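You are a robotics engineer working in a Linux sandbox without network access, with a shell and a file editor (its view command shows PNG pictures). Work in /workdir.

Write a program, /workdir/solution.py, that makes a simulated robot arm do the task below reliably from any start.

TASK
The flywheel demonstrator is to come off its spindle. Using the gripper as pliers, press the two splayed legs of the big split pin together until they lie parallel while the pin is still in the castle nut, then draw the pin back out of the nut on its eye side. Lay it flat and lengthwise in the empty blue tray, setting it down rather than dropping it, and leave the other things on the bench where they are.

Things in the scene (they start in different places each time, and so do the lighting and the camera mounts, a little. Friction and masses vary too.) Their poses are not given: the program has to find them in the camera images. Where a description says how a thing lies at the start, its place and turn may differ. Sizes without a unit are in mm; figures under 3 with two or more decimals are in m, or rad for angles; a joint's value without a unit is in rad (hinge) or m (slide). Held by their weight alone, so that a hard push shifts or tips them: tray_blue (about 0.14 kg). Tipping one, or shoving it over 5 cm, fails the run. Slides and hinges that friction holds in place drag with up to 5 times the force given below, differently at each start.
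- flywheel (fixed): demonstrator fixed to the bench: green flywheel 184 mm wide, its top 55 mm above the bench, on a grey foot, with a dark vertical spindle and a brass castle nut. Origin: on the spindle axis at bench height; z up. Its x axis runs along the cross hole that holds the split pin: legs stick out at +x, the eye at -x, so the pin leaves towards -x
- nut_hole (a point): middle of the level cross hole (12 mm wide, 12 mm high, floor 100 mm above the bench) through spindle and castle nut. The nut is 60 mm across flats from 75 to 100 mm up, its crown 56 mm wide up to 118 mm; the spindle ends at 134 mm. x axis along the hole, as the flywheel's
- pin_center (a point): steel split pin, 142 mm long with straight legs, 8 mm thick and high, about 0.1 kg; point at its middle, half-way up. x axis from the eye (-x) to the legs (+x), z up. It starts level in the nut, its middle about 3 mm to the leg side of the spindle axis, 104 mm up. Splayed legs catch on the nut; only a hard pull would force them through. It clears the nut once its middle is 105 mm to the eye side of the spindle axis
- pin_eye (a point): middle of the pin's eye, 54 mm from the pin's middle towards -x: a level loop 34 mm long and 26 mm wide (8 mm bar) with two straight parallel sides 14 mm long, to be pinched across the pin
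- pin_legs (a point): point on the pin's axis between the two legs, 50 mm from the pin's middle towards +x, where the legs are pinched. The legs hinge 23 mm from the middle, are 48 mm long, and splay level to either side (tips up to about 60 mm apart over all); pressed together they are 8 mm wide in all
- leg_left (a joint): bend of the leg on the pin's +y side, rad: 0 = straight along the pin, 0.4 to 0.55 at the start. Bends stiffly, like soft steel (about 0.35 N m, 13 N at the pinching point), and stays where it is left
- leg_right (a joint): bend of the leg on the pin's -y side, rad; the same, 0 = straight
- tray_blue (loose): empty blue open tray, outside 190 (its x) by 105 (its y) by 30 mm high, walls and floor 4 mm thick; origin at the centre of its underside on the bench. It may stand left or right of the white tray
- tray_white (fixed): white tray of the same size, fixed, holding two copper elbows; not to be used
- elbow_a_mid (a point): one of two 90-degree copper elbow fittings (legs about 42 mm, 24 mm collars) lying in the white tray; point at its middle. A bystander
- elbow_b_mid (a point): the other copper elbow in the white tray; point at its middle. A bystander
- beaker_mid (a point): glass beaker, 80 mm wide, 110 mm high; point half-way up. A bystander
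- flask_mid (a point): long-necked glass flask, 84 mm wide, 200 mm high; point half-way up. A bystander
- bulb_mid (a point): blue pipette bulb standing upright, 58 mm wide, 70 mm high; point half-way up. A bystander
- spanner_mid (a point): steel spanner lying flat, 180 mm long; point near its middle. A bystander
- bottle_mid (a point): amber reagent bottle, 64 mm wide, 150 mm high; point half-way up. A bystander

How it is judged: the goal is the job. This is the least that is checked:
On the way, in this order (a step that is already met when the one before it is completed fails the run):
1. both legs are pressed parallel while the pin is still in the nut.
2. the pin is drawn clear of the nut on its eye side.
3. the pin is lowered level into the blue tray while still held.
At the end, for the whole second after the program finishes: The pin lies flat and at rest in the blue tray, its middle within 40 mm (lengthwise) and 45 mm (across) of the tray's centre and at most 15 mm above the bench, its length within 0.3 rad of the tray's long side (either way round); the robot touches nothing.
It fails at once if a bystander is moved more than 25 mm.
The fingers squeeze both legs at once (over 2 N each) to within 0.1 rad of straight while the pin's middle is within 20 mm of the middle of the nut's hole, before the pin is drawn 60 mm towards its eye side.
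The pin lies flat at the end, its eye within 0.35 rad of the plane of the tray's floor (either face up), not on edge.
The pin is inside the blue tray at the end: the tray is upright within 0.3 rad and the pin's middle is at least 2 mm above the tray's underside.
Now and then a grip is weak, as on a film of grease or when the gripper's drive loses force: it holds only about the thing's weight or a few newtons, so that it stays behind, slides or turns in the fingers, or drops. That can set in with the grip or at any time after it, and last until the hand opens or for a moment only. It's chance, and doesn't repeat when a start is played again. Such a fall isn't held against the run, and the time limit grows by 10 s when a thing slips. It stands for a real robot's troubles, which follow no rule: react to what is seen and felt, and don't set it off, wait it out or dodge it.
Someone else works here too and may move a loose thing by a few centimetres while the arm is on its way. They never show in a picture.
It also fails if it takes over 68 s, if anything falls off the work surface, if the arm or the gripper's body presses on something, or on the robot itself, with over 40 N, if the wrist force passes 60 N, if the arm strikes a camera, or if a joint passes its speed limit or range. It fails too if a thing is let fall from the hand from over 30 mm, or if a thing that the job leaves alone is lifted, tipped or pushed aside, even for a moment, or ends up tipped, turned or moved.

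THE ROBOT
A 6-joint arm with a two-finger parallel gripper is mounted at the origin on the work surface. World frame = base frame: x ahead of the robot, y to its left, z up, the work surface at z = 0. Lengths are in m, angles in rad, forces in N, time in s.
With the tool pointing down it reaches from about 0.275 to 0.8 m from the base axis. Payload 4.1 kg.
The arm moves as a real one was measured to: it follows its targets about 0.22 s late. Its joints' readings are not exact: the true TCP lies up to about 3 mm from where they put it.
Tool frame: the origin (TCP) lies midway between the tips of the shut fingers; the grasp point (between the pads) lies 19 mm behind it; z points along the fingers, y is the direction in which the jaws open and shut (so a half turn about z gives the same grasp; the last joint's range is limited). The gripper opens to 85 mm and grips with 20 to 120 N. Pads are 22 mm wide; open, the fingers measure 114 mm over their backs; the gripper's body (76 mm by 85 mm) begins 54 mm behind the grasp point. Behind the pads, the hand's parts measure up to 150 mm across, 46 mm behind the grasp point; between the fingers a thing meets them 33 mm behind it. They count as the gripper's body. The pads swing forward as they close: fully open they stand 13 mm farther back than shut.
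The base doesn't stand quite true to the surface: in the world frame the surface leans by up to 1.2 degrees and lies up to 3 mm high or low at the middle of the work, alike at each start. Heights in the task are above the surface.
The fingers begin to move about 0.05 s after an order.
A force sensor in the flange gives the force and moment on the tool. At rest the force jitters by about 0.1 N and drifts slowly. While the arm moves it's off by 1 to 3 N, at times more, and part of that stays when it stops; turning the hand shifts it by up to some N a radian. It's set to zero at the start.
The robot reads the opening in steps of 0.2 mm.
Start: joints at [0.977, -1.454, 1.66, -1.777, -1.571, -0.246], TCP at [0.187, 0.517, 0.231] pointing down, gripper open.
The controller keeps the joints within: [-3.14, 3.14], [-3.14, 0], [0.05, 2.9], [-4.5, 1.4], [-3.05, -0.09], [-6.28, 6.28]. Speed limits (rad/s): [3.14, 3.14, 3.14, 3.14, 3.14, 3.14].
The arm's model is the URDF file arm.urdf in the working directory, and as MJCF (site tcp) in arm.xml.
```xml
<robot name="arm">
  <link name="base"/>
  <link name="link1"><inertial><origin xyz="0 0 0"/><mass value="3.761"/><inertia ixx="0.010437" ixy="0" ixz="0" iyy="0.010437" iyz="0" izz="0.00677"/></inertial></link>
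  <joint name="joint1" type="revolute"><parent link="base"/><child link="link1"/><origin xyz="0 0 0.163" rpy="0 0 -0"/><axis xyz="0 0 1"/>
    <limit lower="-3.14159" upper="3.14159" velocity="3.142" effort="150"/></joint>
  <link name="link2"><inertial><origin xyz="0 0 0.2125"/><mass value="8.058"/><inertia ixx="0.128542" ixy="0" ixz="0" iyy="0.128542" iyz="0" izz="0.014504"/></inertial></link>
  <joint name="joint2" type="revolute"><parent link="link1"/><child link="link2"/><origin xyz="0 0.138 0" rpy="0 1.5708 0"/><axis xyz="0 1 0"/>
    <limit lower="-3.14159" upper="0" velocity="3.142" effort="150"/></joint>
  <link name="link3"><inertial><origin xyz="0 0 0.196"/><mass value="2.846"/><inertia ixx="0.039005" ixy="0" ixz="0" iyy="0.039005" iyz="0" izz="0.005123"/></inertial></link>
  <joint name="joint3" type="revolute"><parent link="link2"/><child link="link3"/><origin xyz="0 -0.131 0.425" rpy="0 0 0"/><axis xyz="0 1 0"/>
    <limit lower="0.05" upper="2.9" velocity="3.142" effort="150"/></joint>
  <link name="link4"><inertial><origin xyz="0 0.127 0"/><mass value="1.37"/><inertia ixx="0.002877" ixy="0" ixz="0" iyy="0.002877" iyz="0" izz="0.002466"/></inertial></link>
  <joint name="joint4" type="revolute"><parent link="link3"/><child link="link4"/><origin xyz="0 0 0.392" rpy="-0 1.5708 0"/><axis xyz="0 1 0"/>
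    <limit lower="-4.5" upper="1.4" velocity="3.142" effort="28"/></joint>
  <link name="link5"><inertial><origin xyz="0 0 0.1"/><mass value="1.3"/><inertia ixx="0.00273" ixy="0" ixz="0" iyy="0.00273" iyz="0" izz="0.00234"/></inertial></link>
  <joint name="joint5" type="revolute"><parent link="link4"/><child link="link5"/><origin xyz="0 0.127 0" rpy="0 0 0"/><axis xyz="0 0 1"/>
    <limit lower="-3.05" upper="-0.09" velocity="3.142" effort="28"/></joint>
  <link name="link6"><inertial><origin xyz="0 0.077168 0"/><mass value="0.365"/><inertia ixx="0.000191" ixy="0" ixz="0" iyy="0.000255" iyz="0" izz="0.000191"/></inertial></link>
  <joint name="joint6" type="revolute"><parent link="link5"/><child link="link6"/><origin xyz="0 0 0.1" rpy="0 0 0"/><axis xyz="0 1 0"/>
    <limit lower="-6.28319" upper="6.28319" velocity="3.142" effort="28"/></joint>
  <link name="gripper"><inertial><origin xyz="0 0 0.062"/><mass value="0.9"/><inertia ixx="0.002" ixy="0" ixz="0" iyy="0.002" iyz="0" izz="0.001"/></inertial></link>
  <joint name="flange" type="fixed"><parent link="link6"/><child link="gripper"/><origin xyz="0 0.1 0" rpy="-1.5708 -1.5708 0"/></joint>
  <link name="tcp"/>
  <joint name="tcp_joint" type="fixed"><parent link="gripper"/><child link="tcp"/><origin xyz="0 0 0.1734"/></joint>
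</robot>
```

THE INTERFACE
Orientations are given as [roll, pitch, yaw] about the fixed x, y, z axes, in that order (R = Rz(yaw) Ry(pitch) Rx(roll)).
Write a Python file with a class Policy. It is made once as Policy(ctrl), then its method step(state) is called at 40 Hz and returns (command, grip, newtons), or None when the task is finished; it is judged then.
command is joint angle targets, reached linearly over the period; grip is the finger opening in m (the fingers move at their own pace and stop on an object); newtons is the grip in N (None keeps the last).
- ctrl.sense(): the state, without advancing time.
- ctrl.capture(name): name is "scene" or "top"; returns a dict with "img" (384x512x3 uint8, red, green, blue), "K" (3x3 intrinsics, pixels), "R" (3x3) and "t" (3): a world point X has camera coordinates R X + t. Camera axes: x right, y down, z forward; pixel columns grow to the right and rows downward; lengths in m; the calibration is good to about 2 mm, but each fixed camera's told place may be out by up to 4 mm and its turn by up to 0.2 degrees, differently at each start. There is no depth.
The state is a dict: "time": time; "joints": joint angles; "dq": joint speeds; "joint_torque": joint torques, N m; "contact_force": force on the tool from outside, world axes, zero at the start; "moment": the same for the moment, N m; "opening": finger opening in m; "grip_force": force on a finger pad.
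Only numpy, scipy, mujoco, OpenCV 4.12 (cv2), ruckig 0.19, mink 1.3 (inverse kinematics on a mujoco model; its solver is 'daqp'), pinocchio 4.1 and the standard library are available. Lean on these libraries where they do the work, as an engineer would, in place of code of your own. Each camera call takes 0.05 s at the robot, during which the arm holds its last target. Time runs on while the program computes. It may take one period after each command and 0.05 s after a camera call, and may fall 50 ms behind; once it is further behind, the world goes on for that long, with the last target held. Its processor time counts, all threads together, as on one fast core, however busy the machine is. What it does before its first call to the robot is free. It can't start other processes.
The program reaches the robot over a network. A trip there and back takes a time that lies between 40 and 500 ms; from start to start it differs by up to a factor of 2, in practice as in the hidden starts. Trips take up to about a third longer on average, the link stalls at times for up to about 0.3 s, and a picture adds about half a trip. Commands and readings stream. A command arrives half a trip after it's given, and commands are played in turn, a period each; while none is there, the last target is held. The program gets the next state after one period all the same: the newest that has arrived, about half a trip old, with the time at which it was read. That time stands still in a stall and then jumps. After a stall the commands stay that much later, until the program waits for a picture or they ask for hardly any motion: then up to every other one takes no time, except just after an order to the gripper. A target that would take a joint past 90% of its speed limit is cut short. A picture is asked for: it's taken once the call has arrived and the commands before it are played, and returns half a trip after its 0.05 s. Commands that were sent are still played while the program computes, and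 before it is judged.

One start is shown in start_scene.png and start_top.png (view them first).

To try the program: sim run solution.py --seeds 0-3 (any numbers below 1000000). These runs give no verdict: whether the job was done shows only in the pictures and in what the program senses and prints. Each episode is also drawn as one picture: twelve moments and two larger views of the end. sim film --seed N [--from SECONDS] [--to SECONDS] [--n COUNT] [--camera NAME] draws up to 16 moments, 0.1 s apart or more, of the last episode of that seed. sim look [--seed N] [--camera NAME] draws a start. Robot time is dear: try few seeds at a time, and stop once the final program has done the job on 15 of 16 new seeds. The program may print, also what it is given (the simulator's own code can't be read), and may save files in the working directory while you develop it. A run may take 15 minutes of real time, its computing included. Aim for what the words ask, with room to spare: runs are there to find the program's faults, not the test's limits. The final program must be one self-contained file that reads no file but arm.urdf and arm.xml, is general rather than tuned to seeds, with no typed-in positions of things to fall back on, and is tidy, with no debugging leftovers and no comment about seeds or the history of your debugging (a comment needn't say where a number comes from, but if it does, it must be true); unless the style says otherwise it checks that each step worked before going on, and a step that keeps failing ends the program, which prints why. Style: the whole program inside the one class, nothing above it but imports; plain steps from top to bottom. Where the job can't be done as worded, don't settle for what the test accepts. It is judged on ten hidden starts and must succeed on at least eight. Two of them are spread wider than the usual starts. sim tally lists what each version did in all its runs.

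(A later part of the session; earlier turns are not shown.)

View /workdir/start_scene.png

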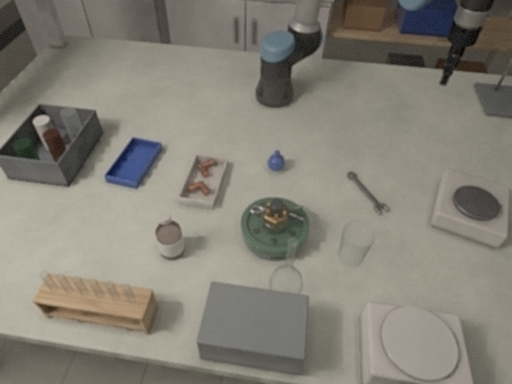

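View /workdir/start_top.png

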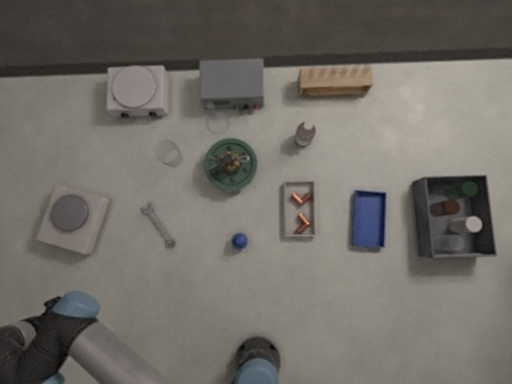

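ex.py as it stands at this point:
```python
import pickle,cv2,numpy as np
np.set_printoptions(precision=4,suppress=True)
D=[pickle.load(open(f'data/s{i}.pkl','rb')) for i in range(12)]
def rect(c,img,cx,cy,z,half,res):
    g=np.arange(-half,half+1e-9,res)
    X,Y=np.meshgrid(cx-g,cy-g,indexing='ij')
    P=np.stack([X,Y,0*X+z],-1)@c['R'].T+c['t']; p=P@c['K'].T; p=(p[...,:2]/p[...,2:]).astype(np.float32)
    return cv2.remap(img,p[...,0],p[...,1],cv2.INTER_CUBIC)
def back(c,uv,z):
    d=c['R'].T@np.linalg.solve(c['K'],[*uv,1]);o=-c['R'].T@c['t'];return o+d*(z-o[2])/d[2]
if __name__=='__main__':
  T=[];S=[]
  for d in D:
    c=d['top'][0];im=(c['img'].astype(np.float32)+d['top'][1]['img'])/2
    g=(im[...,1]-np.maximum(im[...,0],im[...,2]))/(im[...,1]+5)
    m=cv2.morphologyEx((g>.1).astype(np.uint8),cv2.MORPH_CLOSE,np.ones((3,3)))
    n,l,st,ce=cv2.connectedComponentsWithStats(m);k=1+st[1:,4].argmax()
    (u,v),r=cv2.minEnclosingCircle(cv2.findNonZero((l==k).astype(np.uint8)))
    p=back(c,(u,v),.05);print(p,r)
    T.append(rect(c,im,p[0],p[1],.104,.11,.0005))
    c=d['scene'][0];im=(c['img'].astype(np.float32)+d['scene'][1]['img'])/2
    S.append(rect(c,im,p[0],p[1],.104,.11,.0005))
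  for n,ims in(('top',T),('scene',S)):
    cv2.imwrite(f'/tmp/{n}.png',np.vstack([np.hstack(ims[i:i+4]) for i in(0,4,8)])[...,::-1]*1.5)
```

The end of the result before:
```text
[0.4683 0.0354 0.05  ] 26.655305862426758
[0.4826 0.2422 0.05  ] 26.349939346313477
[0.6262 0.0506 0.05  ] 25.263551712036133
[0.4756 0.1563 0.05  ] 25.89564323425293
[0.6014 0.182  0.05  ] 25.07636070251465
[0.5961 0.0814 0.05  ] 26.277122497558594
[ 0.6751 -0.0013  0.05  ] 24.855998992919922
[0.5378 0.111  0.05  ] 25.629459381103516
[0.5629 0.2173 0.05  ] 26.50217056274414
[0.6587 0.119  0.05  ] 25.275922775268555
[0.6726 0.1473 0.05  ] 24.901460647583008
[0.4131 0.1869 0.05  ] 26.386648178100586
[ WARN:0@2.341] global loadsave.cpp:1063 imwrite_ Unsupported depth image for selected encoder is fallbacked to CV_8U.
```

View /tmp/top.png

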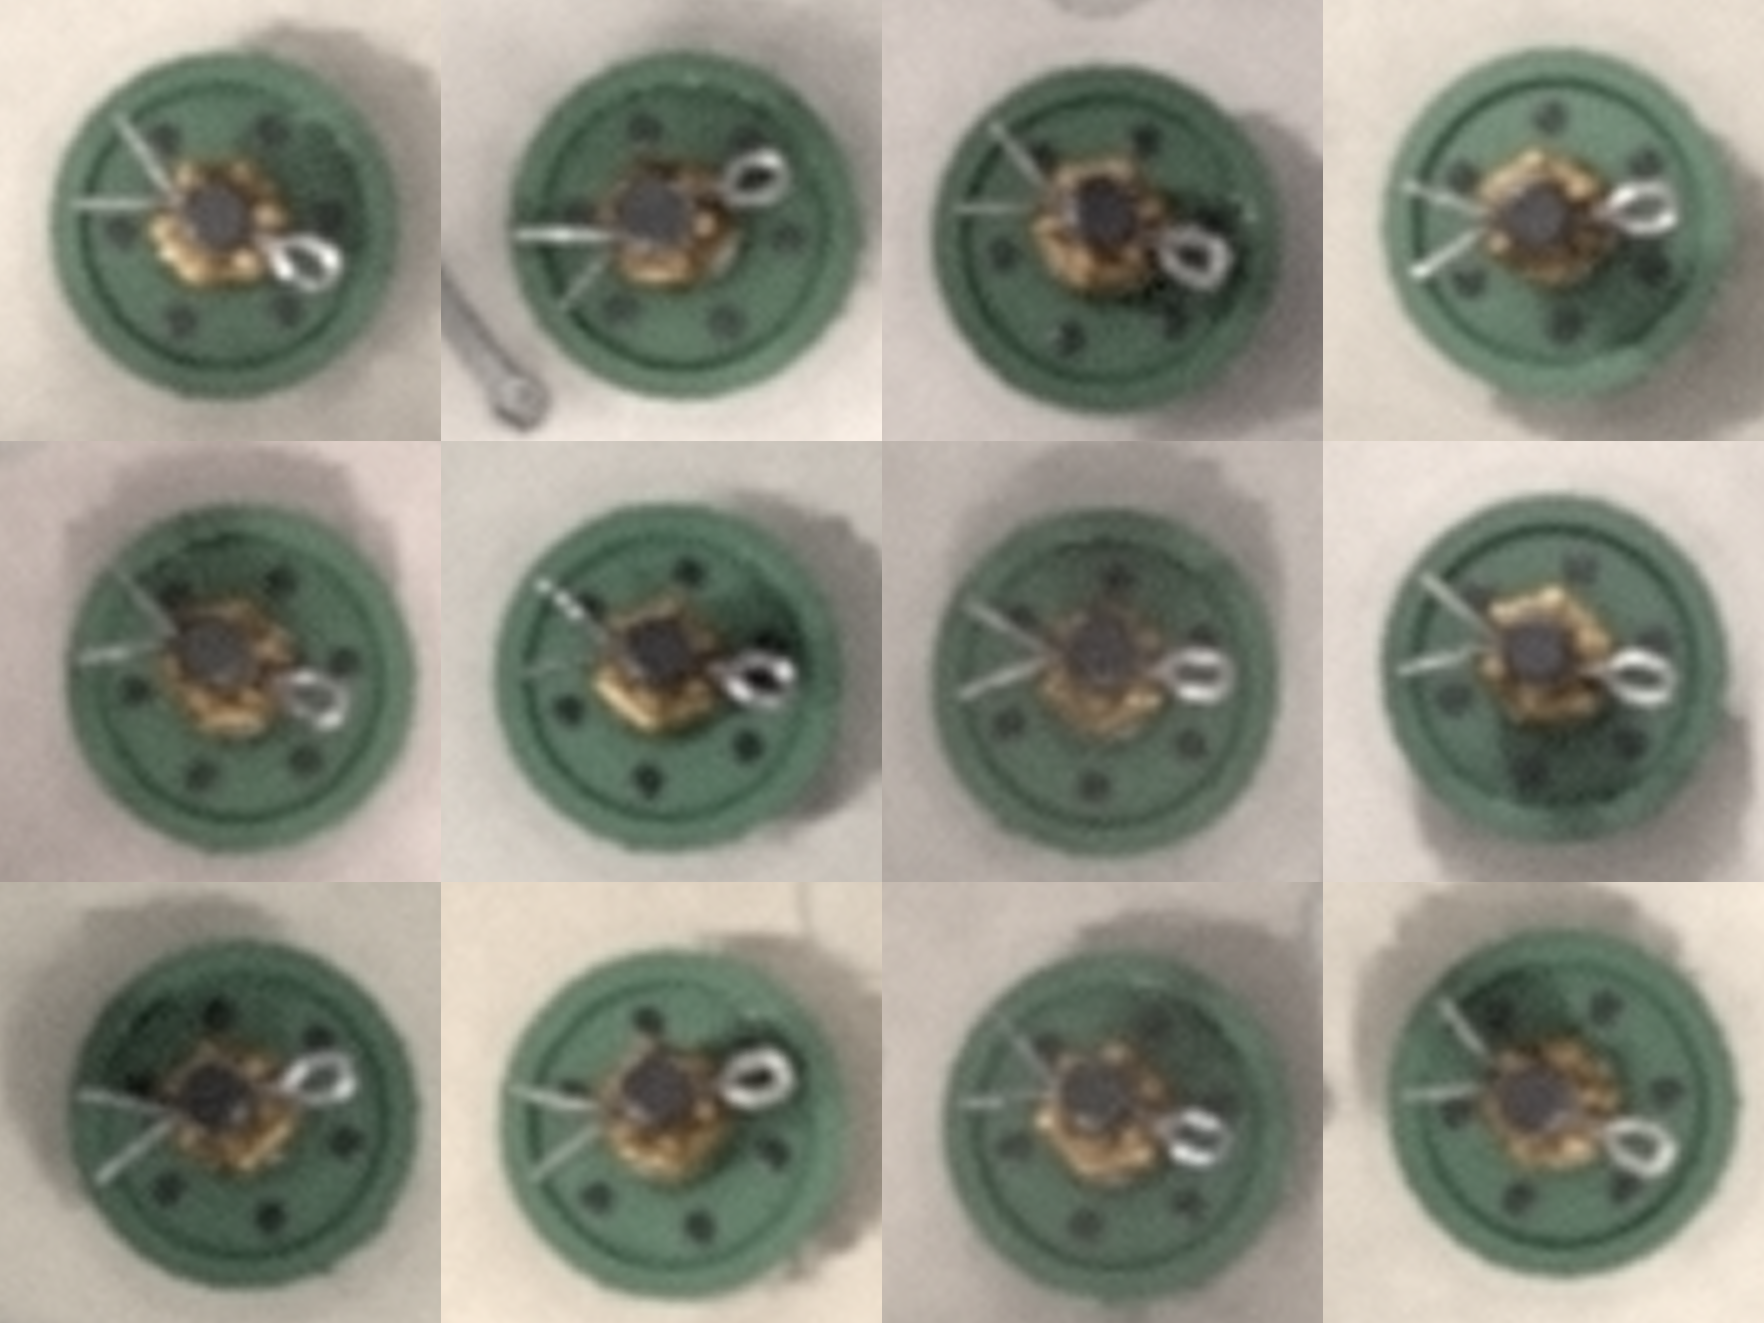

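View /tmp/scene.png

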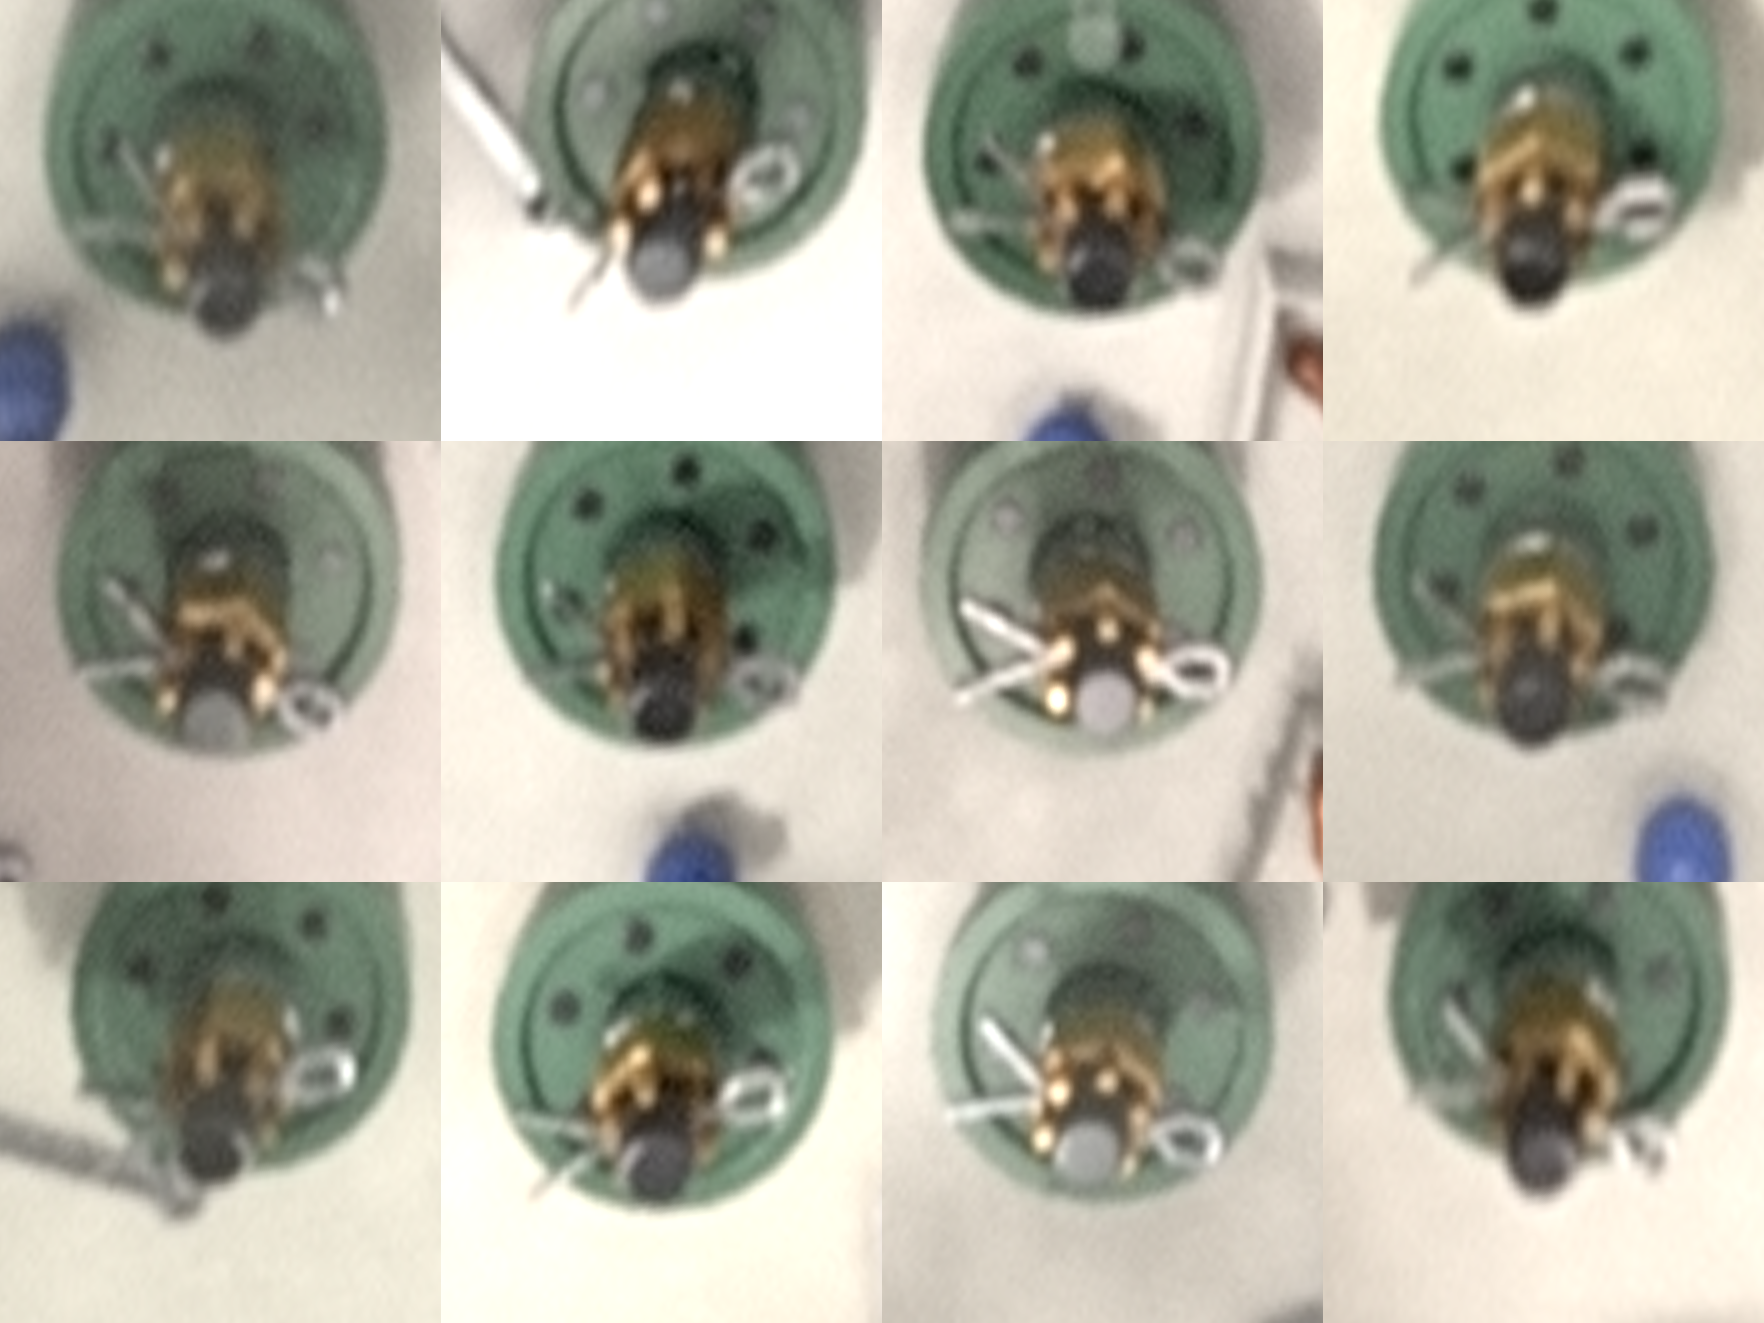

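```bash
cd /workdir; cat > per.py <<'E'
import cv2, numpy as np
from scipy.ndimage import map_coordinates
from scipy.optimize import least_squares, minimize
class Per:
    @staticmethod
    def project(view, points):
        p = (points @ view["R"].T + view["t"]) @ view["K"].T
        return p[..., :2] / p[..., 2:]
    @staticmethod
    def unproject(view, pixels, z):
        eye = -view["R"].T @ view["t"]
        rays = np.c_[pixels, np.ones(len(pixels))] @ np.linalg.inv(view["K"]).T @ view["R"]
        return (eye + rays * (z - eye[2]) / rays[:, 2:])[:, :2]
    def sample(self, view, image, points):
        p = self.project(view, points)
        return map_coordinates(image, [p[..., 1], p[..., 0]], order=1, mode="nearest")
    @staticmethod
    def axes(yaw):
        c, s = np.cos(yaw), np.sin(yaw)
        return np.array([[c, s, 0], [-s, c, 0], [0, 0, 1.]])
    def balance(self, shots):
        img = np.mean([s["img"] for s in shots], axis=0, dtype=np.float32)
        img /= np.median(img[100:300:4, 100:400:4].reshape(-1, 3), axis=0)
        return dict(shots[0], img=img)
    def find_wheel(self, view, z0=0.03):
        r, g, b = cv2.split(cv2.GaussianBlur(view["img"], (0, 0), 0.7))
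        green = (g - (r + b) / 2) / (g + 0.05)
        mask = cv2.morphologyEx((green > 0.11).astype(np.uint8), cv2.MORPH_CLOSE, np.ones((3, 3)))
        blob = max(cv2.findContours(mask, cv2.RETR_EXTERNAL, cv2.CHAIN_APPROX_NONE)[0], key=cv2.contourArea)[:, 0]
        top, low = self.unproject(view, blob, 0.055), self.unproject(view, blob, z0)
        def misfit(p):
            d = low - top
            s = np.clip(((p[:2] - top) * d).sum(1) / (d * d).sum(1), 0, 1)
            return np.linalg.norm(top + s[:, None] * d - p[:2], axis=1) - p[2]
        fit = least_squares(misfit, [*top.mean(0), 0.092], loss="cauchy", f_scale=0.002)
        return fit.x, np.median(abs(fit.fun))
    def pin_outline(self, left=0., right=0.):
        a = np.linspace(-np.pi/2, np.pi/2, 7)
        end = np.c_[0.004 + 0.009 * np.cos(a), 0.009 * np.sin(a)]
        eye = np.vstack([end, -end, [[0, .009], [0, -.009]]]) - [0.054, 0]
        s = np.linspace(0.014, 0.046, 8)[:, None]
        legs = [[0.023, k * 0.002] + s * [np.cos(b), k * np.sin(b)] for k, b in ((1, left), (-1, right))]
        xy = np.vstack([eye, *legs])
        return np.c_[xy, np.zeros(len(xy))]
    def find_pin(self, view, centre):
        steel = np.sqrt(view["img"][..., [0, 2]].mean(2))
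        ridge = np.tanh(cv2.morphologyEx(steel, cv2.MORPH_TOPHAT, np.ones((5, 5))) / 0.2)
        ridge = cv2.GaussianBlur(ridge, (0, 0), 0.5)
        def score(p):
            x, y, yaw, l, r = p
            pts = (self.pin_outline(l, r) + [0.003, 0, 0]) @ self.axes(yaw) + [x, y, 0.104]
            return self.sample(view, ridge, pts).mean()
        yaws = np.arange(-np.pi, np.pi, 0.04)
        sc=[score([*centre, a, .475, .475]) for a in yaws]
        yaw = yaws[np.argmax(sc)]
        p0 = np.array([*centre, yaw, .475, .475]); u = np.array([.002, .002, .04, .04, .04])
        fit = minimize(lambda d: -score(p0 + d * u) + 0.002 * (d[3:] @ d[3:]), np.zeros(5), method="Nelder-Mead", options=dict(initial_simplex=np.vstack([np.zeros(5), np.eye(5)]), xatol=.02, fatol=1e-4))
        return p0 + fit.x * u, -fit.fun, max(s for s,a in zip(sc,yaws) if np.cos(a-yaw)<.95)
if __name__=='__main__':
    from ex import *
    import time
    P=Per();T=[]
    for d in D:
        t=time.time()
        v=P.balance(d['top']);w,e=P.find_wheel(v);p,s,s2=P.find_pin(v,w[:2]);t=time.time()-t
        ws,e2=P.find_wheel(P.balance(d['scene']))
        print(w,round(e,4),(ws-w)*1e3,'pin',(p[:2]-w[:2])@P.axes(p[2])[:2,:2].T*1e3,p[2:],round(s,2),round(s2,2),round(t,2))
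        im=np.clip(rect(v,v['img'],w[0],w[1],.104,.11,.0005)*230,0,255).astype(np.uint8).copy()
        for q in (P.pin_outline(*p[3:])+[.003,0,0])@P.axes(p[2])+[p[0],p[1],0]:
            cv2.circle(im,(int(220-(q[1]-w[1])/.0005),int(220-(q[0]-w[0])/.0005)),2,(255,0,0),-1)
        T.append(im)
    cv2.imwrite('/tmp/top.png',np.vstack([np.hstack(T[i:i+4]) for i in(0,4,8)])[...,::-1])
E
python3 per.py
```

View /tmp/top.png

```text
[0.4689 0.0357 0.0841] 0.002 [ -4.1208  -4.0991 -15.5387] pin [1.4642 1.5418] [1.1263 0.4736 0.514 ] 0.66 0.34 0.55
[0.4851 0.2431 0.0847] 0.0016 [10.3255 -9.6883 -8.5814] pin [-0.9143  2.5368] [1.9813 0.4564 0.4316] 0.69 0.35 0.11
[0.6269 0.0505 0.0846] 0.0009 [-6.6279  3.0764 -1.5157] pin [0.6986 1.0479] [1.1883 0.4412 0.4831] 0.69 0.34 0.1
[0.4649 0.1584 0.0731] 0.0145 [11.7807  0.7369 11.2761] pin [-3.7712  5.3178] [1.9861 0.4562 0.4309] 0.46 0.3 0.13
[0.6027 0.1823 0.0848] 0.0011 [ 37.4248  32.3754 -51.7494] pin [-2.6009  0.9624] [1.2008 0.4659 0.4724] 0.45 0.24 0.1
[0.5977 0.0815 0.0852] 0.0016 [-2.1473 -1.436  -1.4365] pin [ 0.1075 -0.2639] [1.3482 0.4877 0.4883] 0.57 0.32 0.07
[ 0.6752 -0.0017  0.0795] 0.0041 [-184.0654 -735.4739  -53.6697] pin [2.5835 1.5733] [1.4573 0.4827 0.4628] 0.63 0.31 0.09
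[0.5339 0.117  0.0752] 0.0102 [ 1.9647 -1.3171  6.8485] pin [-3.3223  7.6279] [1.644  0.479  0.4415] 0.48 0.38 0.11
[0.5636 0.2168 0.0847] 0.0018 [-3.7389  3.4032 -4.6249] pin [-0.1919  1.2676] [1.8141 0.4387 0.445 ] 0.65 0.34 0.12
[0.6603 0.1195 0.0838] 0.0009 [-9.2463 -1.1374 -2.2368] pin [1.5581 1.4785] [1.8057 0.4322 0.4521] 0.68 0.34 0.1
[0.6714 0.1483 0.081 ] 0.0034 [-182.1211 -880.6875  -64.147 ] pin [-0.6986 -0.423 ] [1.2259 0.5015 0.4981] 0.51 0.26 0.07
[0.3993 0.1959 0.0704] 0.0147 [16.3382 -7.4964  9.1509] pin [-7.8184 -2.0253] [1.3957 0.4775 0.4677] 0.43 0.26 0.11
```

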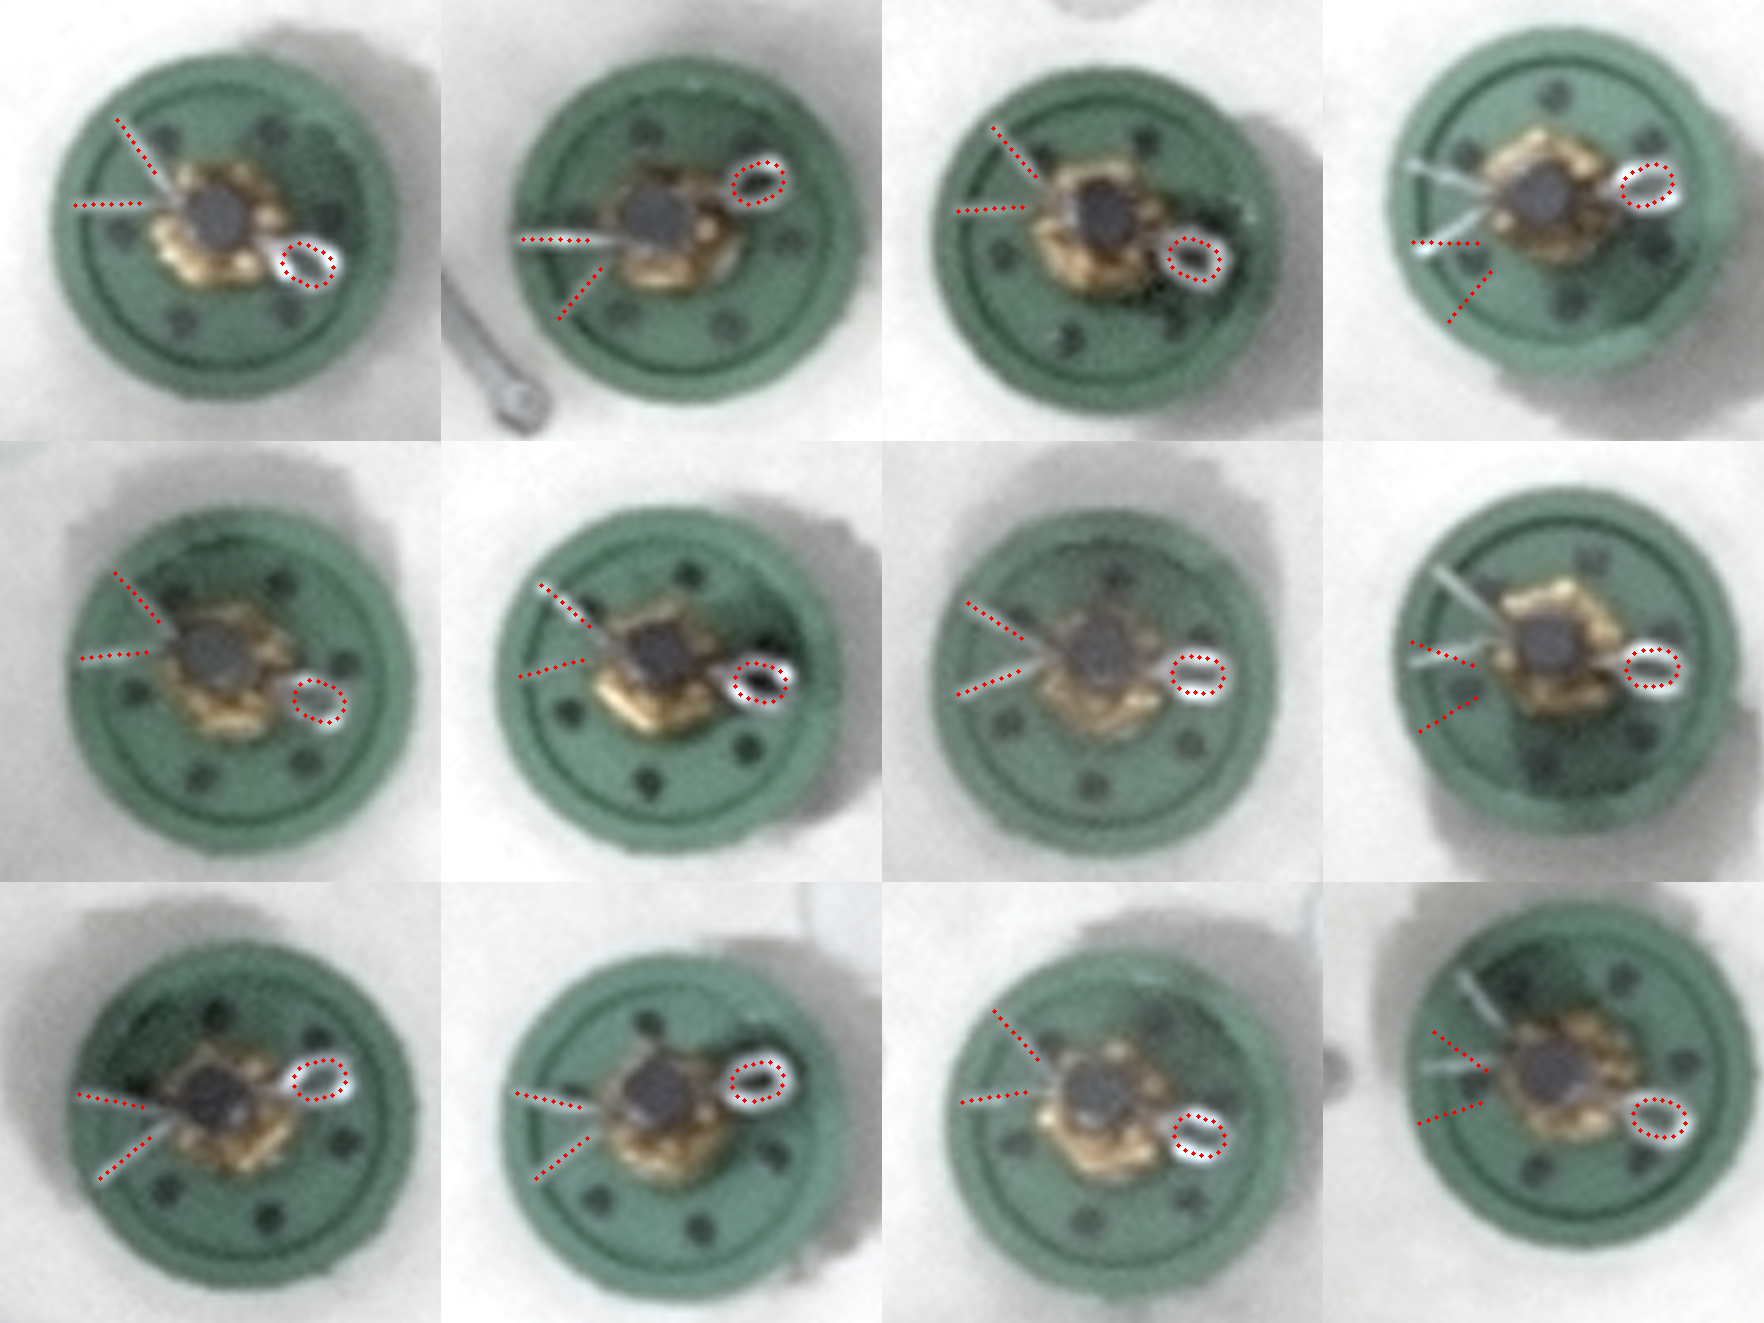

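```bash
cd /workdir; python3 - <<'E'
s=open('per.py').read()
a=s.index("    def find_wheel"); b=s.index("    def pin_outline")
s=s[:a]+'''    def find_wheel(self, view):
        r, g, b = cv2.split(cv2.GaussianBlur(view["img"], (0, 0), 0.7))
        green = np.clip((g - (r + b) / 2) / (g + 0.05), 0, 0.15)
        v, u = np.unravel_index(cv2.blur(green, (45, 45)).argmax(), green.shape)
        centre = self.unproject(view, [[u, v]], 0.055)[0]
        turn = np.linspace(0, 2 * np.pi, 90, endpoint=False)
        spokes = np.c_[np.cos(turn), np.sin(turn), 0 * turn]
        for span in (0.025, 0.008):
            radii = 0.092 + np.arange(-span, span, 0.0005)
            rays = [*centre, 0.055] + spokes[:, None] * radii[:, None]
            rise = np.gradient(gaussian_filter1d(self.sample(view, np.log(r + 0.05), rays), 2, mode="nearest"), axis=1)
            rim = self.project(view, rays[np.arange(len(turn)), rise.argmax(1)])
            top, low = self.unproject(view, rim, 0.055), self.unproject(view, rim, self.Z0)
            side = low - top
            def misfit(p):
                s = np.clip(((p[:2] - top) * side).sum(1) / (side * side).sum(1), 0, 1)
                return np.linalg.norm(top + s[:, None] * side - p[:2], axis=1) - p[2]
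            fit = least_squares(misfit, [*centre, 0.092], loss="cauchy", f_scale=0.001)
            centre = fit.x[:2]
        return fit.x, np.median(abs(fit.fun))
    Z0=0.03
    @staticmethod
    def blueness(view):
        r, g, b = cv2.split(view["img"])
        return (b - (r + g) / 2) / (b + 0.05)
    def find_tray(self, view):
        blue = self.blueness(view)
        best = None
        for c in cv2.findContours((blue > 0.25).astype(np.uint8), cv2.RETR_EXTERNAL, cv2.CHAIN_APPROX_NONE)[0]:
            if cv2.contourArea(c) < 300: continue
            xy = self.unproject(view, c[:, 0], 0.02)
            mid, size, ang = cv2.minAreaRect(xy.astype(np.float32))
            err = abs(max(size) - .19) + abs(min(size) - .105)
            if best is None or err < best[0]:
                best = err, np.array([*mid, np.radians(ang) + (size[1] > size[0]) * np.pi / 2]), size
        return best
    def fit_tray(self, view, guess):
        blue = np.clip(self.blueness(view), 0, 0.5)
        box = np.array([[x, y, z] for x in (-.095, .095) for y in (-.0525, .0525) for z in (0, .03)])
        s = np.linspace(0.1, 0.9, 9)[:, None, None]
        corners = lambda p: self.project(view, box @ self.axes(p[2]) + [p[0], p[1], 0])
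        order = cv2.convexHull(corners(guess).astype(np.float32), returnPoints=False)[:, 0]
        def contrast(p, gap):
            a = corners(p)[order]; d = np.roll(a, -1, 0) - a
            length = np.linalg.norm(d, axis=1)
            out = d[:, ::-1] * [1, -1] / length[:, None] * gap
            at = lambda q: map_coordinates(blue, [q[..., 1], q[..., 0]], order=1)
            return (at(a + s * d - out) - at(a + s * d + out)).mean(0) @ length / length.sum()
        p = guess
        for gap in (3, 1):
            fit = minimize(lambda q: -contrast(q, gap), p, method="Nelder-Mead", options=dict(initial_simplex=p + np.vstack([np.zeros(3), np.diag([.004, .004, .04])]), xatol=3e-4, fatol=1e-3))
            p = fit.x
        return p, -fit.fun
'''+s[b:]
s=s.replace("import map_coordinates","import map_coordinates, gaussian_filter1d")
s=s.replace("        im=np.clip","""        o=[]
        for vv in (v,P.balance(d['scene'])):
            t=time.time();e,g,sz=P.find_tray(vv);q,sc=P.fit_tray(vv,g);o.append(q);print('     tray',round(e,3),g,q,round(sc,2),round(time.time()-t,3))
        im=np.clip""")
open('per.py','w').write(s)
E
python3 per.py
```

View /tmp/top.png

```text
[0.4687 0.036  0.0906] 0.0005 [-5.325  -0.8271 -0.5058] pin [1.3672 1.0981] [1.1283 0.4723 0.5145] 0.66 0.34 0.1
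     tray 0.004 [ 0.593  -0.3832  3.0373] [ 0.5901 -0.3805  3.0237] 0.17 0.033
     tray 0.016 [ 0.5875 -0.3817  3.0328] [ 0.5901 -0.3826  3.0466] 0.13 0.023
[0.4844 0.2433 0.0897] 0.0006 [ 16.6917 -10.3814  -3.5797] pin [-1.3037  2.0286] [1.98   0.4629 0.4302] 0.69 0.34 0.1
     tray 0.003 [ 0.6394 -0.1549  0.0533] [ 0.6402 -0.155   0.0619] 0.17 0.028
     tray 0.016 [ 0.6483 -0.16    0.0708] [ 0.6503 -0.1579  0.0612] 0.14 0.027
[0.6272 0.0512 0.0898] 0.0005 [-5.3449  2.4906 -1.0854] pin [-0.0891  1.0641] [1.1885 0.4406 0.4838] 0.69 0.34 0.08
     tray 0.004 [ 0.5514 -0.2388  0.0236] [ 0.5483 -0.2386  0.0261] 0.18 0.022
     tray 0.012 [ 0.5535 -0.2344  0.0396] [ 0.5583 -0.2313  0.0599] 0.13 0.023
[0.4772 0.157  0.0906] 0.0007 [ 2.303   1.138  -1.0492] pin [-0.6865 -0.0331] [1.6582 0.4762 0.4728] 0.64 0.35 0.07
     tray 0.006 [ 0.5354 -0.1827  0.0091] [ 0.532  -0.185   0.0277] 0.19 0.036
     tray 0.014 [ 0.5426 -0.1802  0.0266] [ 0.5457 -0.1771  0.0151] 0.15 0.031
[0.6033 0.1826 0.0895] 0.0008 [2.4752 1.2602 0.8333] pin [-3.0743  1.3626] [1.2006 0.4663 0.4753] 0.45 0.24 0.16
     tray 0.005 [ 0.4997 -0.409   0.06  ] [ 0.5011 -0.4042  0.0705] 0.18 0.038
     tray 0.005 [ 0.5079 -0.4111  0.0942] [ 0.5013 -0.403   0.0505] 0.1 0.029
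[0.5975 0.0815 0.0904] 0.0005 [ 1.4379 -0.7206 -0.3335] pin [ 0.106  -0.1824] [1.3486 0.4822 0.496 ] 0.57 0.33 0.08
     tray 0.006 [ 0.494  -0.2647  0.1272] [ 0.4931 -0.262   0.1301] 0.17 0.034
     tray 0.016 [ 0.5021 -0.2672  0.1289] [ 0.5046 -0.2637  0.1156] 0.15 0.032
[ 0.6766 -0.001   0.09  ] 0.0006 [19.8049 -3.6017 -1.9402] pin [1.8373 2.8726] [1.4566 0.4852 0.4624] 0.63 0.3 0.09
     tray 0.014 [ 0.5458 -0.3214  0.1106] [ 0.5456 -0.3181  0.1218] 0.12 0.049
     tray 0.008 [ 0.5557 -0.319   0.1193] [ 0.5581 -0.3123  0.1195] 0.15 0.04
[0.5408 0.1122 0.0901] 0.0006 [12.2436  1.4084 -1.2379] pin [-1.8742 -0.7702] [1.3435 0.4863 0.4976] 0.68 0.34 0.06
     tray 0.003 [ 0.5878 -0.1913  3.137 ] [ 0.5847 -0.1901  3.158 ] 0.2 0.025
     tray 0.016 [ 0.5916 -0.1878  3.1334] [ 0.5883 -0.1843  3.1204] 0.14 0.022
[0.5637 0.2169 0.0897] 0.0004 [10.8727 -1.5724  0.0548] pin [-0.2629  1.4021] [1.8134 0.4416 0.4423] 0.65 0.34 0.08
     tray 0.007 [ 0.554  -0.4084  3.0637] [ 0.558  -0.4061  3.0663] 0.2 0.03
     tray 0.395 [-0.7625  0.6903  3.0322] [-0.7045  0.6804  3.0726] 0.06 0.037
[0.6601 0.1193 0.0901] 0.0008 [-2.3371  1.2798  0.6237] pin [1.6576 1.2529] [1.8061 0.4291 0.4563] 0.68 0.34 0.09
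     tray 0.006 [ 0.4445 -0.0664  0.0696] [ 0.4438 -0.0683  0.0643] 0.17 0.025
     tray 0.019 [ 0.4432 -0.0638  0.0655] [ 0.4475 -0.0656  0.078 ] 0.15 0.029
[0.6721 0.1474 0.0904] 0.0007 [ 32.1844 -15.62    -7.8558] pin [-0.5761  0.477 ] [1.2276 0.4968 0.4894] 0.51 0.25 0.12
     tray 0.01 [ 0.4525 -0.0838  0.0569] [ 0.4531 -0.0842  0.0573] 0.15 0.025
     tray 0.01 [ 0.4607 -0.0794  0.0558] [ 0.4569 -0.0802  0.0911] 0.1 0.022
[0.4144 0.1876 0.09  ] 0.0006 [ 6.9898 -3.2951 -0.903 ] pin [-3.7987  0.8426] [1.1498 0.5061 0.4821] 0.62 0.28 0.08
     tray 0.001 [ 0.4207 -0.411   3.0759] [ 0.4219 -0.4111  3.0756] 0.19 0.03
     tray 0.024 [ 0.4317 -0.4118  3.0938] [ 0.4328 -0.4066  3.0789] 0.16 0.023
```

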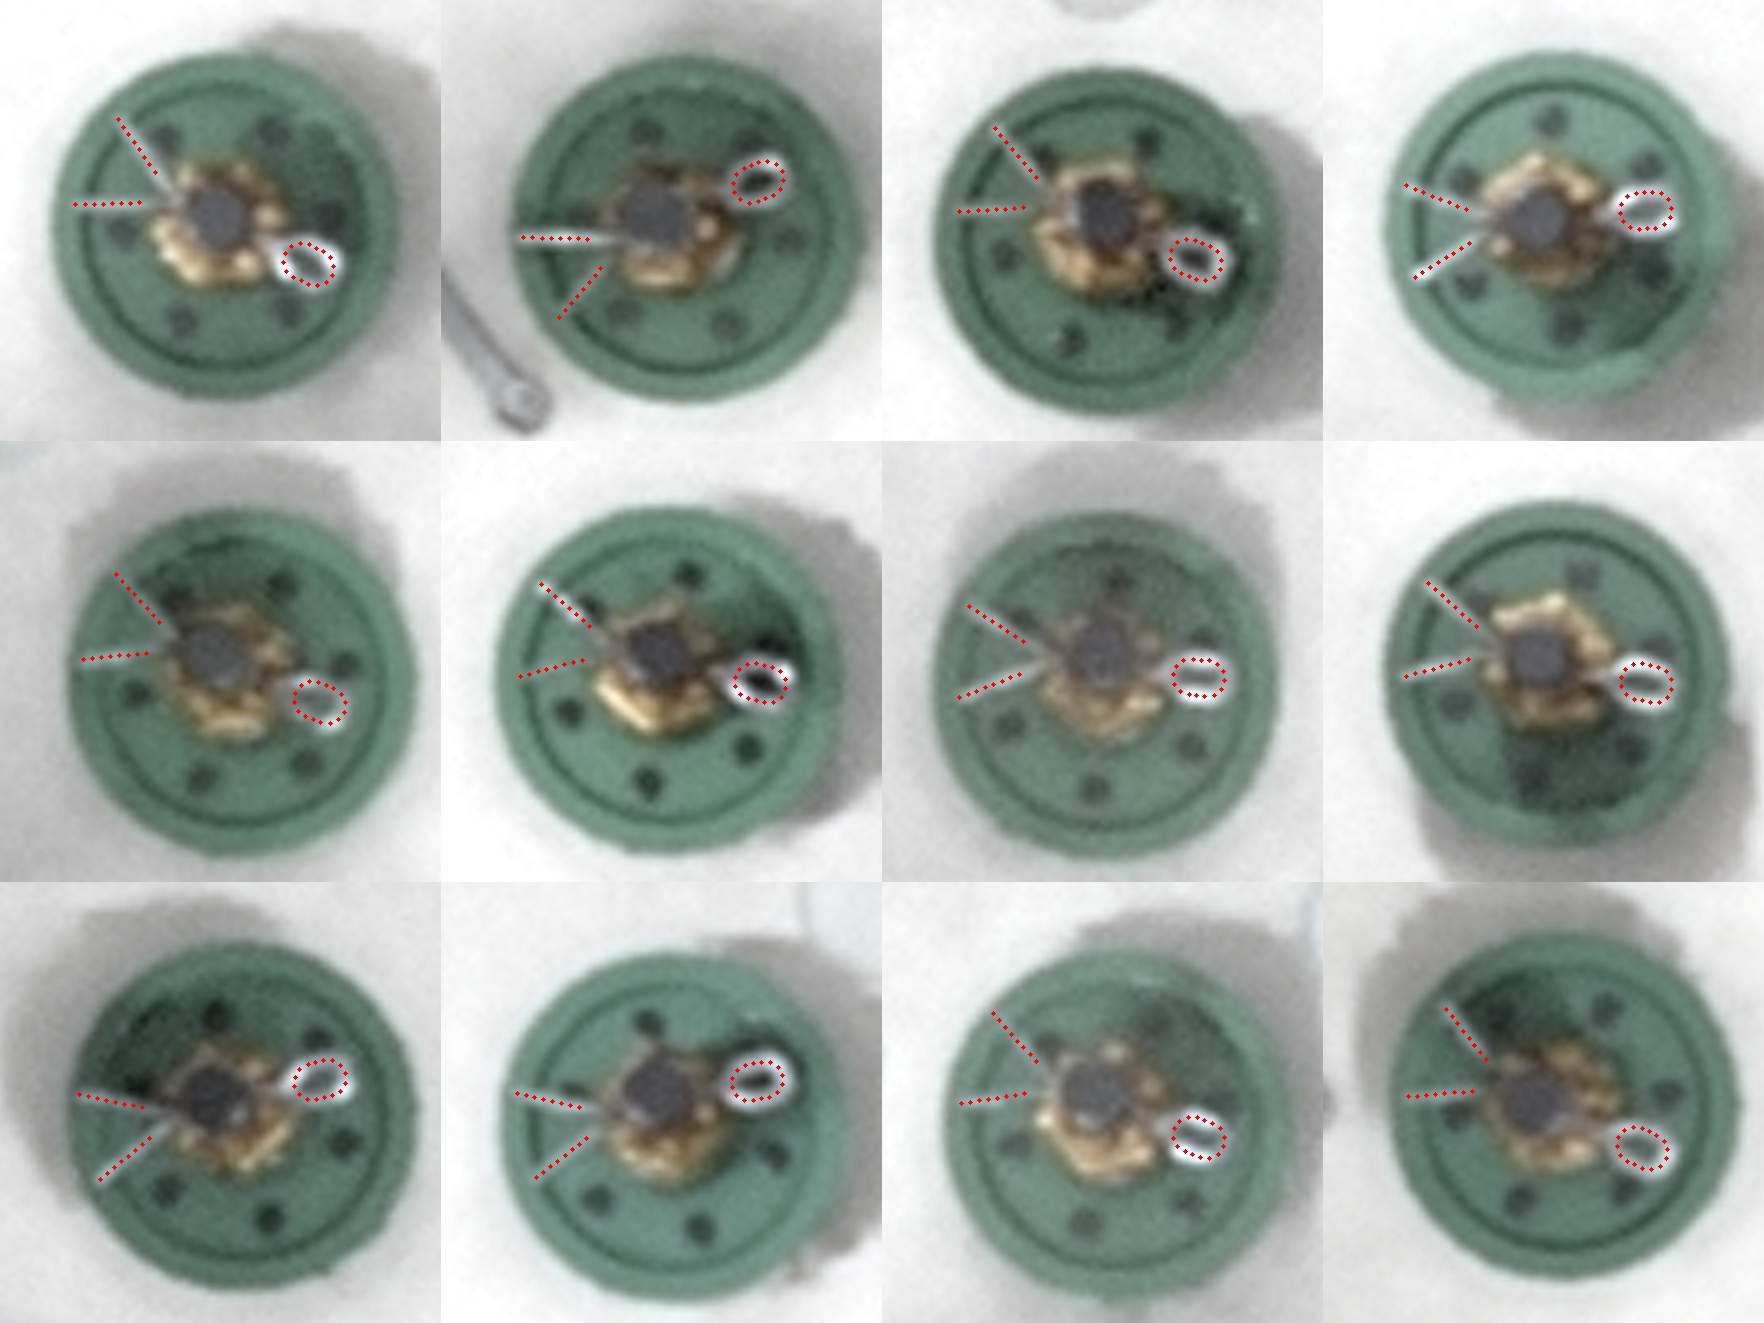

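```bash
cd /workdir; cat > mot.txt <<'E'
    DT=0.025
    def __init__(self, ctrl):
        self.ctrl = ctrl
        self.model = mujoco.MjModel.from_xml_path("arm.xml")
        self.data = mujoco.MjData(self.model)
        self.arm = mink.Configuration(self.model)
        self.task = mink.FrameTask("tcp", "site", position_cost=1.0, orientation_cost=1.0)
        self.plan = self.run(); self.log=[]; self.tag=''; self.shots=[]
    def step(self, state):
        self.state = state
        c = next(self.plan, None)
        if c is None:
            pickle.dump((self.log,self.shots),open('/workdir/data/exp.pkl','wb'))
        else: self.log.append(dict(state,tag=self.tag,cmd=self.pose.copy(),grip=self.grip,tcp=self.tcp()))
        return c
    def tcp(self):
        self.data.qpos[:] = self.state["joints"]
        mujoco.mj_kinematics(self.model, self.data)
        return self.data.site("tcp").xpos.copy()
    def send(self, pose=None):
        if pose is not None:
            self.pose = np.array(pose, float)
            rot = mink.SO3.from_rpy_radians(np.pi, self.pose[4], self.pose[3])
            self.task.set_target(mink.SE3.from_rotation_and_translation(rot, self.pose[:3]))
            for _ in range(2):
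                self.arm.integrate_inplace(mink.solve_ik(self.arm, [self.task], 1.0, "daqp", damping=1e-9, limits=[]), 1.0)
        return self.arm.q, self.grip, self.newtons
    def wait(self, t):
        for _ in range(round(t / self.DT)): yield self.send()
    def move(self, goal, speed=0.5):
        otg, inp, out = ruckig.Ruckig(5, self.DT), ruckig.InputParameter(5), ruckig.OutputParameter(5)
        inp.current_position, inp.target_position = list(self.pose), list(goal)
        inp.max_velocity = [speed]*3+[1.5]*2; inp.max_acceleration=[1.2]*3+[4]*2; inp.max_jerk=[8]*3+[25]*2
        inp.synchronization = ruckig.Synchronization.Phase
        while otg.update(inp, out) == ruckig.Result.Working:
            out.pass_to_input(inp); yield self.send(out.new_position)
        yield self.send(goal)
    def ramp(self, to, v):
        for g in np.linspace(self.grip,to,int(abs(to-self.grip)/v/self.DT)+2):
            self.grip=g; yield self.send()
E
cat > body.txt <<'E'
    def run(self):
        self.arm.update(self.state["joints"]); p=self.tcp(); R=self.data.site("tcp").xmat.reshape(3,3)
        self.pose=np.array([*p,np.arctan2(R[1,0],R[0,0]),0]); print(self.pose)
        self.grip,self.newtons=0.085,20
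        v=self.balance([self.ctrl.capture('top') for _ in range(2)])
        w,_=self.find_wheel(v); pin,_,_=self.find_pin(v,w[:2]); yaw=pin[2]; print(w,pin)
        A=self.axes(yaw); hy=yaw+np.pi*round((self.pose[3]-yaw)/np.pi)
        o=np.array([*w[:2],0.])
        at=lambda x,y,z:[*(o+np.array([x,y,z])@A),hy,0]
        self.grip=0.0; self.tag='go'
        yield from self.move(at(0,0,.22)); yield from self.move(at(0,0,.146)); yield from self.wait(1)
        self.tag='touch'; f0=self.state['contact_force'].copy()
        while (self.state['contact_force']-f0)[2]<2 and self.pose[2]>.12:
            yield self.send(self.pose-[0,0,.004*self.DT,0,0])
        z=self.tcp()[2]; print('z',z); o[2]=z-.134
        yield from self.wait(.6)
        self.tag='up'
        yield from self.move(at(0,0,.145)); self.grip=.056; yield from self.wait(1)
        yield from self.move(at(0,0,.121)); yield from self.wait(.8)
        self.tag='pinch'; f0=self.state['contact_force'].copy()
        while np.linalg.norm(self.state['contact_force']-f0)<8 and self.grip>.025:
            self.grip-=.012*self.DT; yield self.send()
        yield from self.wait(.5)
        f=(self.state['contact_force']-f0)@A.T; print(f,self.state['opening'])
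        self.tag='centre'
        for i in range(100):
            f=(self.state['contact_force']-f0)@A[1]
            self.grip=max(.02,self.grip-.012*self.DT) if abs(f)<10 else self.grip
            yield self.send(self.pose+np.r_[A[1]*np.clip(f*.0002,-.003,.003)*self.DT,0,0,0])
        d=(self.tcp()-o)@A[1]; print('lat',d,self.state['opening']); o+=d*A[1]
        self.tag='tolegs'; self.grip=.075; yield from self.wait(.7)
        yield from self.move(at(0,0,.145));yield from self.move(at(.056,0,.145));yield from self.move(at(.056,0,.094)); yield from self.wait(.6)
        self.tag='squeeze'; self.newtons=40
        yield from self.ramp(0,.04); yield from self.wait(1)
        self.shots.append(self.ctrl.capture('scene'))
        self.tag='toeye'; self.grip=.05; yield from self.wait(.7)
        yield from self.move(at(.056,0,.15));yield from self.move(at(-.053,0,.15));yield from self.move(at(-.053,0,.098)); yield from self.wait(.6)
        self.tag='eye'; yield from self.ramp(0.015,.04); yield from self.wait(.7)
        self.tag='draw'; yield from self.move(at(-.053,0,.099));yield from self.move(at(-.101,0,.099),.03); yield from self.wait(.7)
        self.tag='rel'; yield from self.ramp(0.04,.04); yield from self.wait(.5)
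        yield from self.move(at(-.101,0,.2)); yield from self.move(at(0,.0,.2)+np.array([-.15,.2,0,0,0]));yield from self.wait(.5)
        for n in('top','top','scene','scene'): self.shots.append(self.ctrl.capture(n))
        yield from self.move(at(-.057,0,.2)); yield from self.move(at(-.057,0,.098));yield from self.wait(.5)
        self.tag='shank'; yield from self.ramp(0.0,.04); yield from self.wait(.7)
        self.tag='draw2';  yield from self.move(at(-.057,0,.1)[:4]+[0]);yield from self.move(at(-.127,0,.1),.02); yield from self.wait(.7)
        self.shots.append(self.ctrl.capture('scene'))
        self.tag='weigh'
        yield from self.move(at(-.127,0,.13));yield from self.wait(1)
        self.shots.append(self.ctrl.capture('scene'))
        self.tag='drop'; self.grip=.03;yield from self.wait(1.5)
        yield from self.move(at(-.127,0,.2)); yield from self.move(at(0,.0,.2)+np.array([-.15,.2,0,0,0]));yield from self.wait(.5)
        for n in('top','top','scene','scene'): self.shots.append(self.ctrl.capture(n))
E
(echo "import pickle, mujoco, mink, ruckig"; sed '/^if __name__/,$d; s/class Per/class Policy/' per.py; cat mot.txt body.txt) > exp.py
sim run exp.py --seeds 3
cat > pl.py <<'E'
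import pickle,numpy as np,sys
np.set_printoptions(precision=2,suppress=True,linewidth=200)
L,S=pickle.load(open(sys.argv[1],'rb'))[:2]
n=int(sys.argv[2]);tags=sys.argv[3:]
for l in L[::n]:
    if not tags or l['tag'] in tags: print(f"{l['time']:.2f} {l['tag']:8s}",l['cmd'][:3]*1e3,(l['tcp']-l['cmd'][:3])*1e3,'F',l['contact_force'],'M',l['moment']*100,f"g {l['grip']*1e3:.1f} {l['opening']*1e3:.1f} {l['grip_force']:.1f}")
E
python3 pl.py data/exp.pkl 8; python3 -c "import matplotlib"
```

```text
seed 3: stopped at 12.37 s: the program stopped with an error, or used up its computing time (12.37 s)
  peaks (forces smoothed over 0.04 s; joint_speed as a share of its limit): {'wrist_N': 29.33, 'joint_speed': 0.6}
  printed:
    Traceback (most recent call last):
      File "/workdir/exp.py", line 111, in step
        c = next(self.plan, None)
      File "/workdir/exp.py", line 169, in run
        yield self.send(self.pose+np.r_[A[1]*np.clip(f*.0002,-.003,.003)*self.DT,0,0,0])
                        ~~~~~~~~~^~~~~~~~~~~~~~~~~~~~~~~~~~~~~~~~~~~~~~~~~~~~~~~~~~~~~~
    ValueError: operands could not be broadcast together with shapes (5,) (6,) 
    [0.18743257 0.51705982 0.23130534 1.22300767 0.        ]
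    [0.47720454 0.15685778 0.09076978] [0.47775074 0.15636662 1.6635295  0.47854427 0.47052367]
    z 0.13276313510052748
    [-1.06035966 20.14855886 17.67556522] 0.039765
seed 3 drawn, picture: /workdir/pics/film_13_3.png
1 run
Traceback (most recent call last):
  File "/workdir/pl.py", line 3, in <module>
    L,S=pickle.load(open(sys.argv[1],'rb'))[:2]
                    ~~~~^^^^^^^^^^^^^^^^^^
FileNotFoundError: [Errno 2] No such file or directory: 'data/exp.pkl'
Traceback (most recent call last):
  File "<string>", line 1, in <module>
    import matplotlib
ModuleNotFoundError: No module named 'matplotlib'
```

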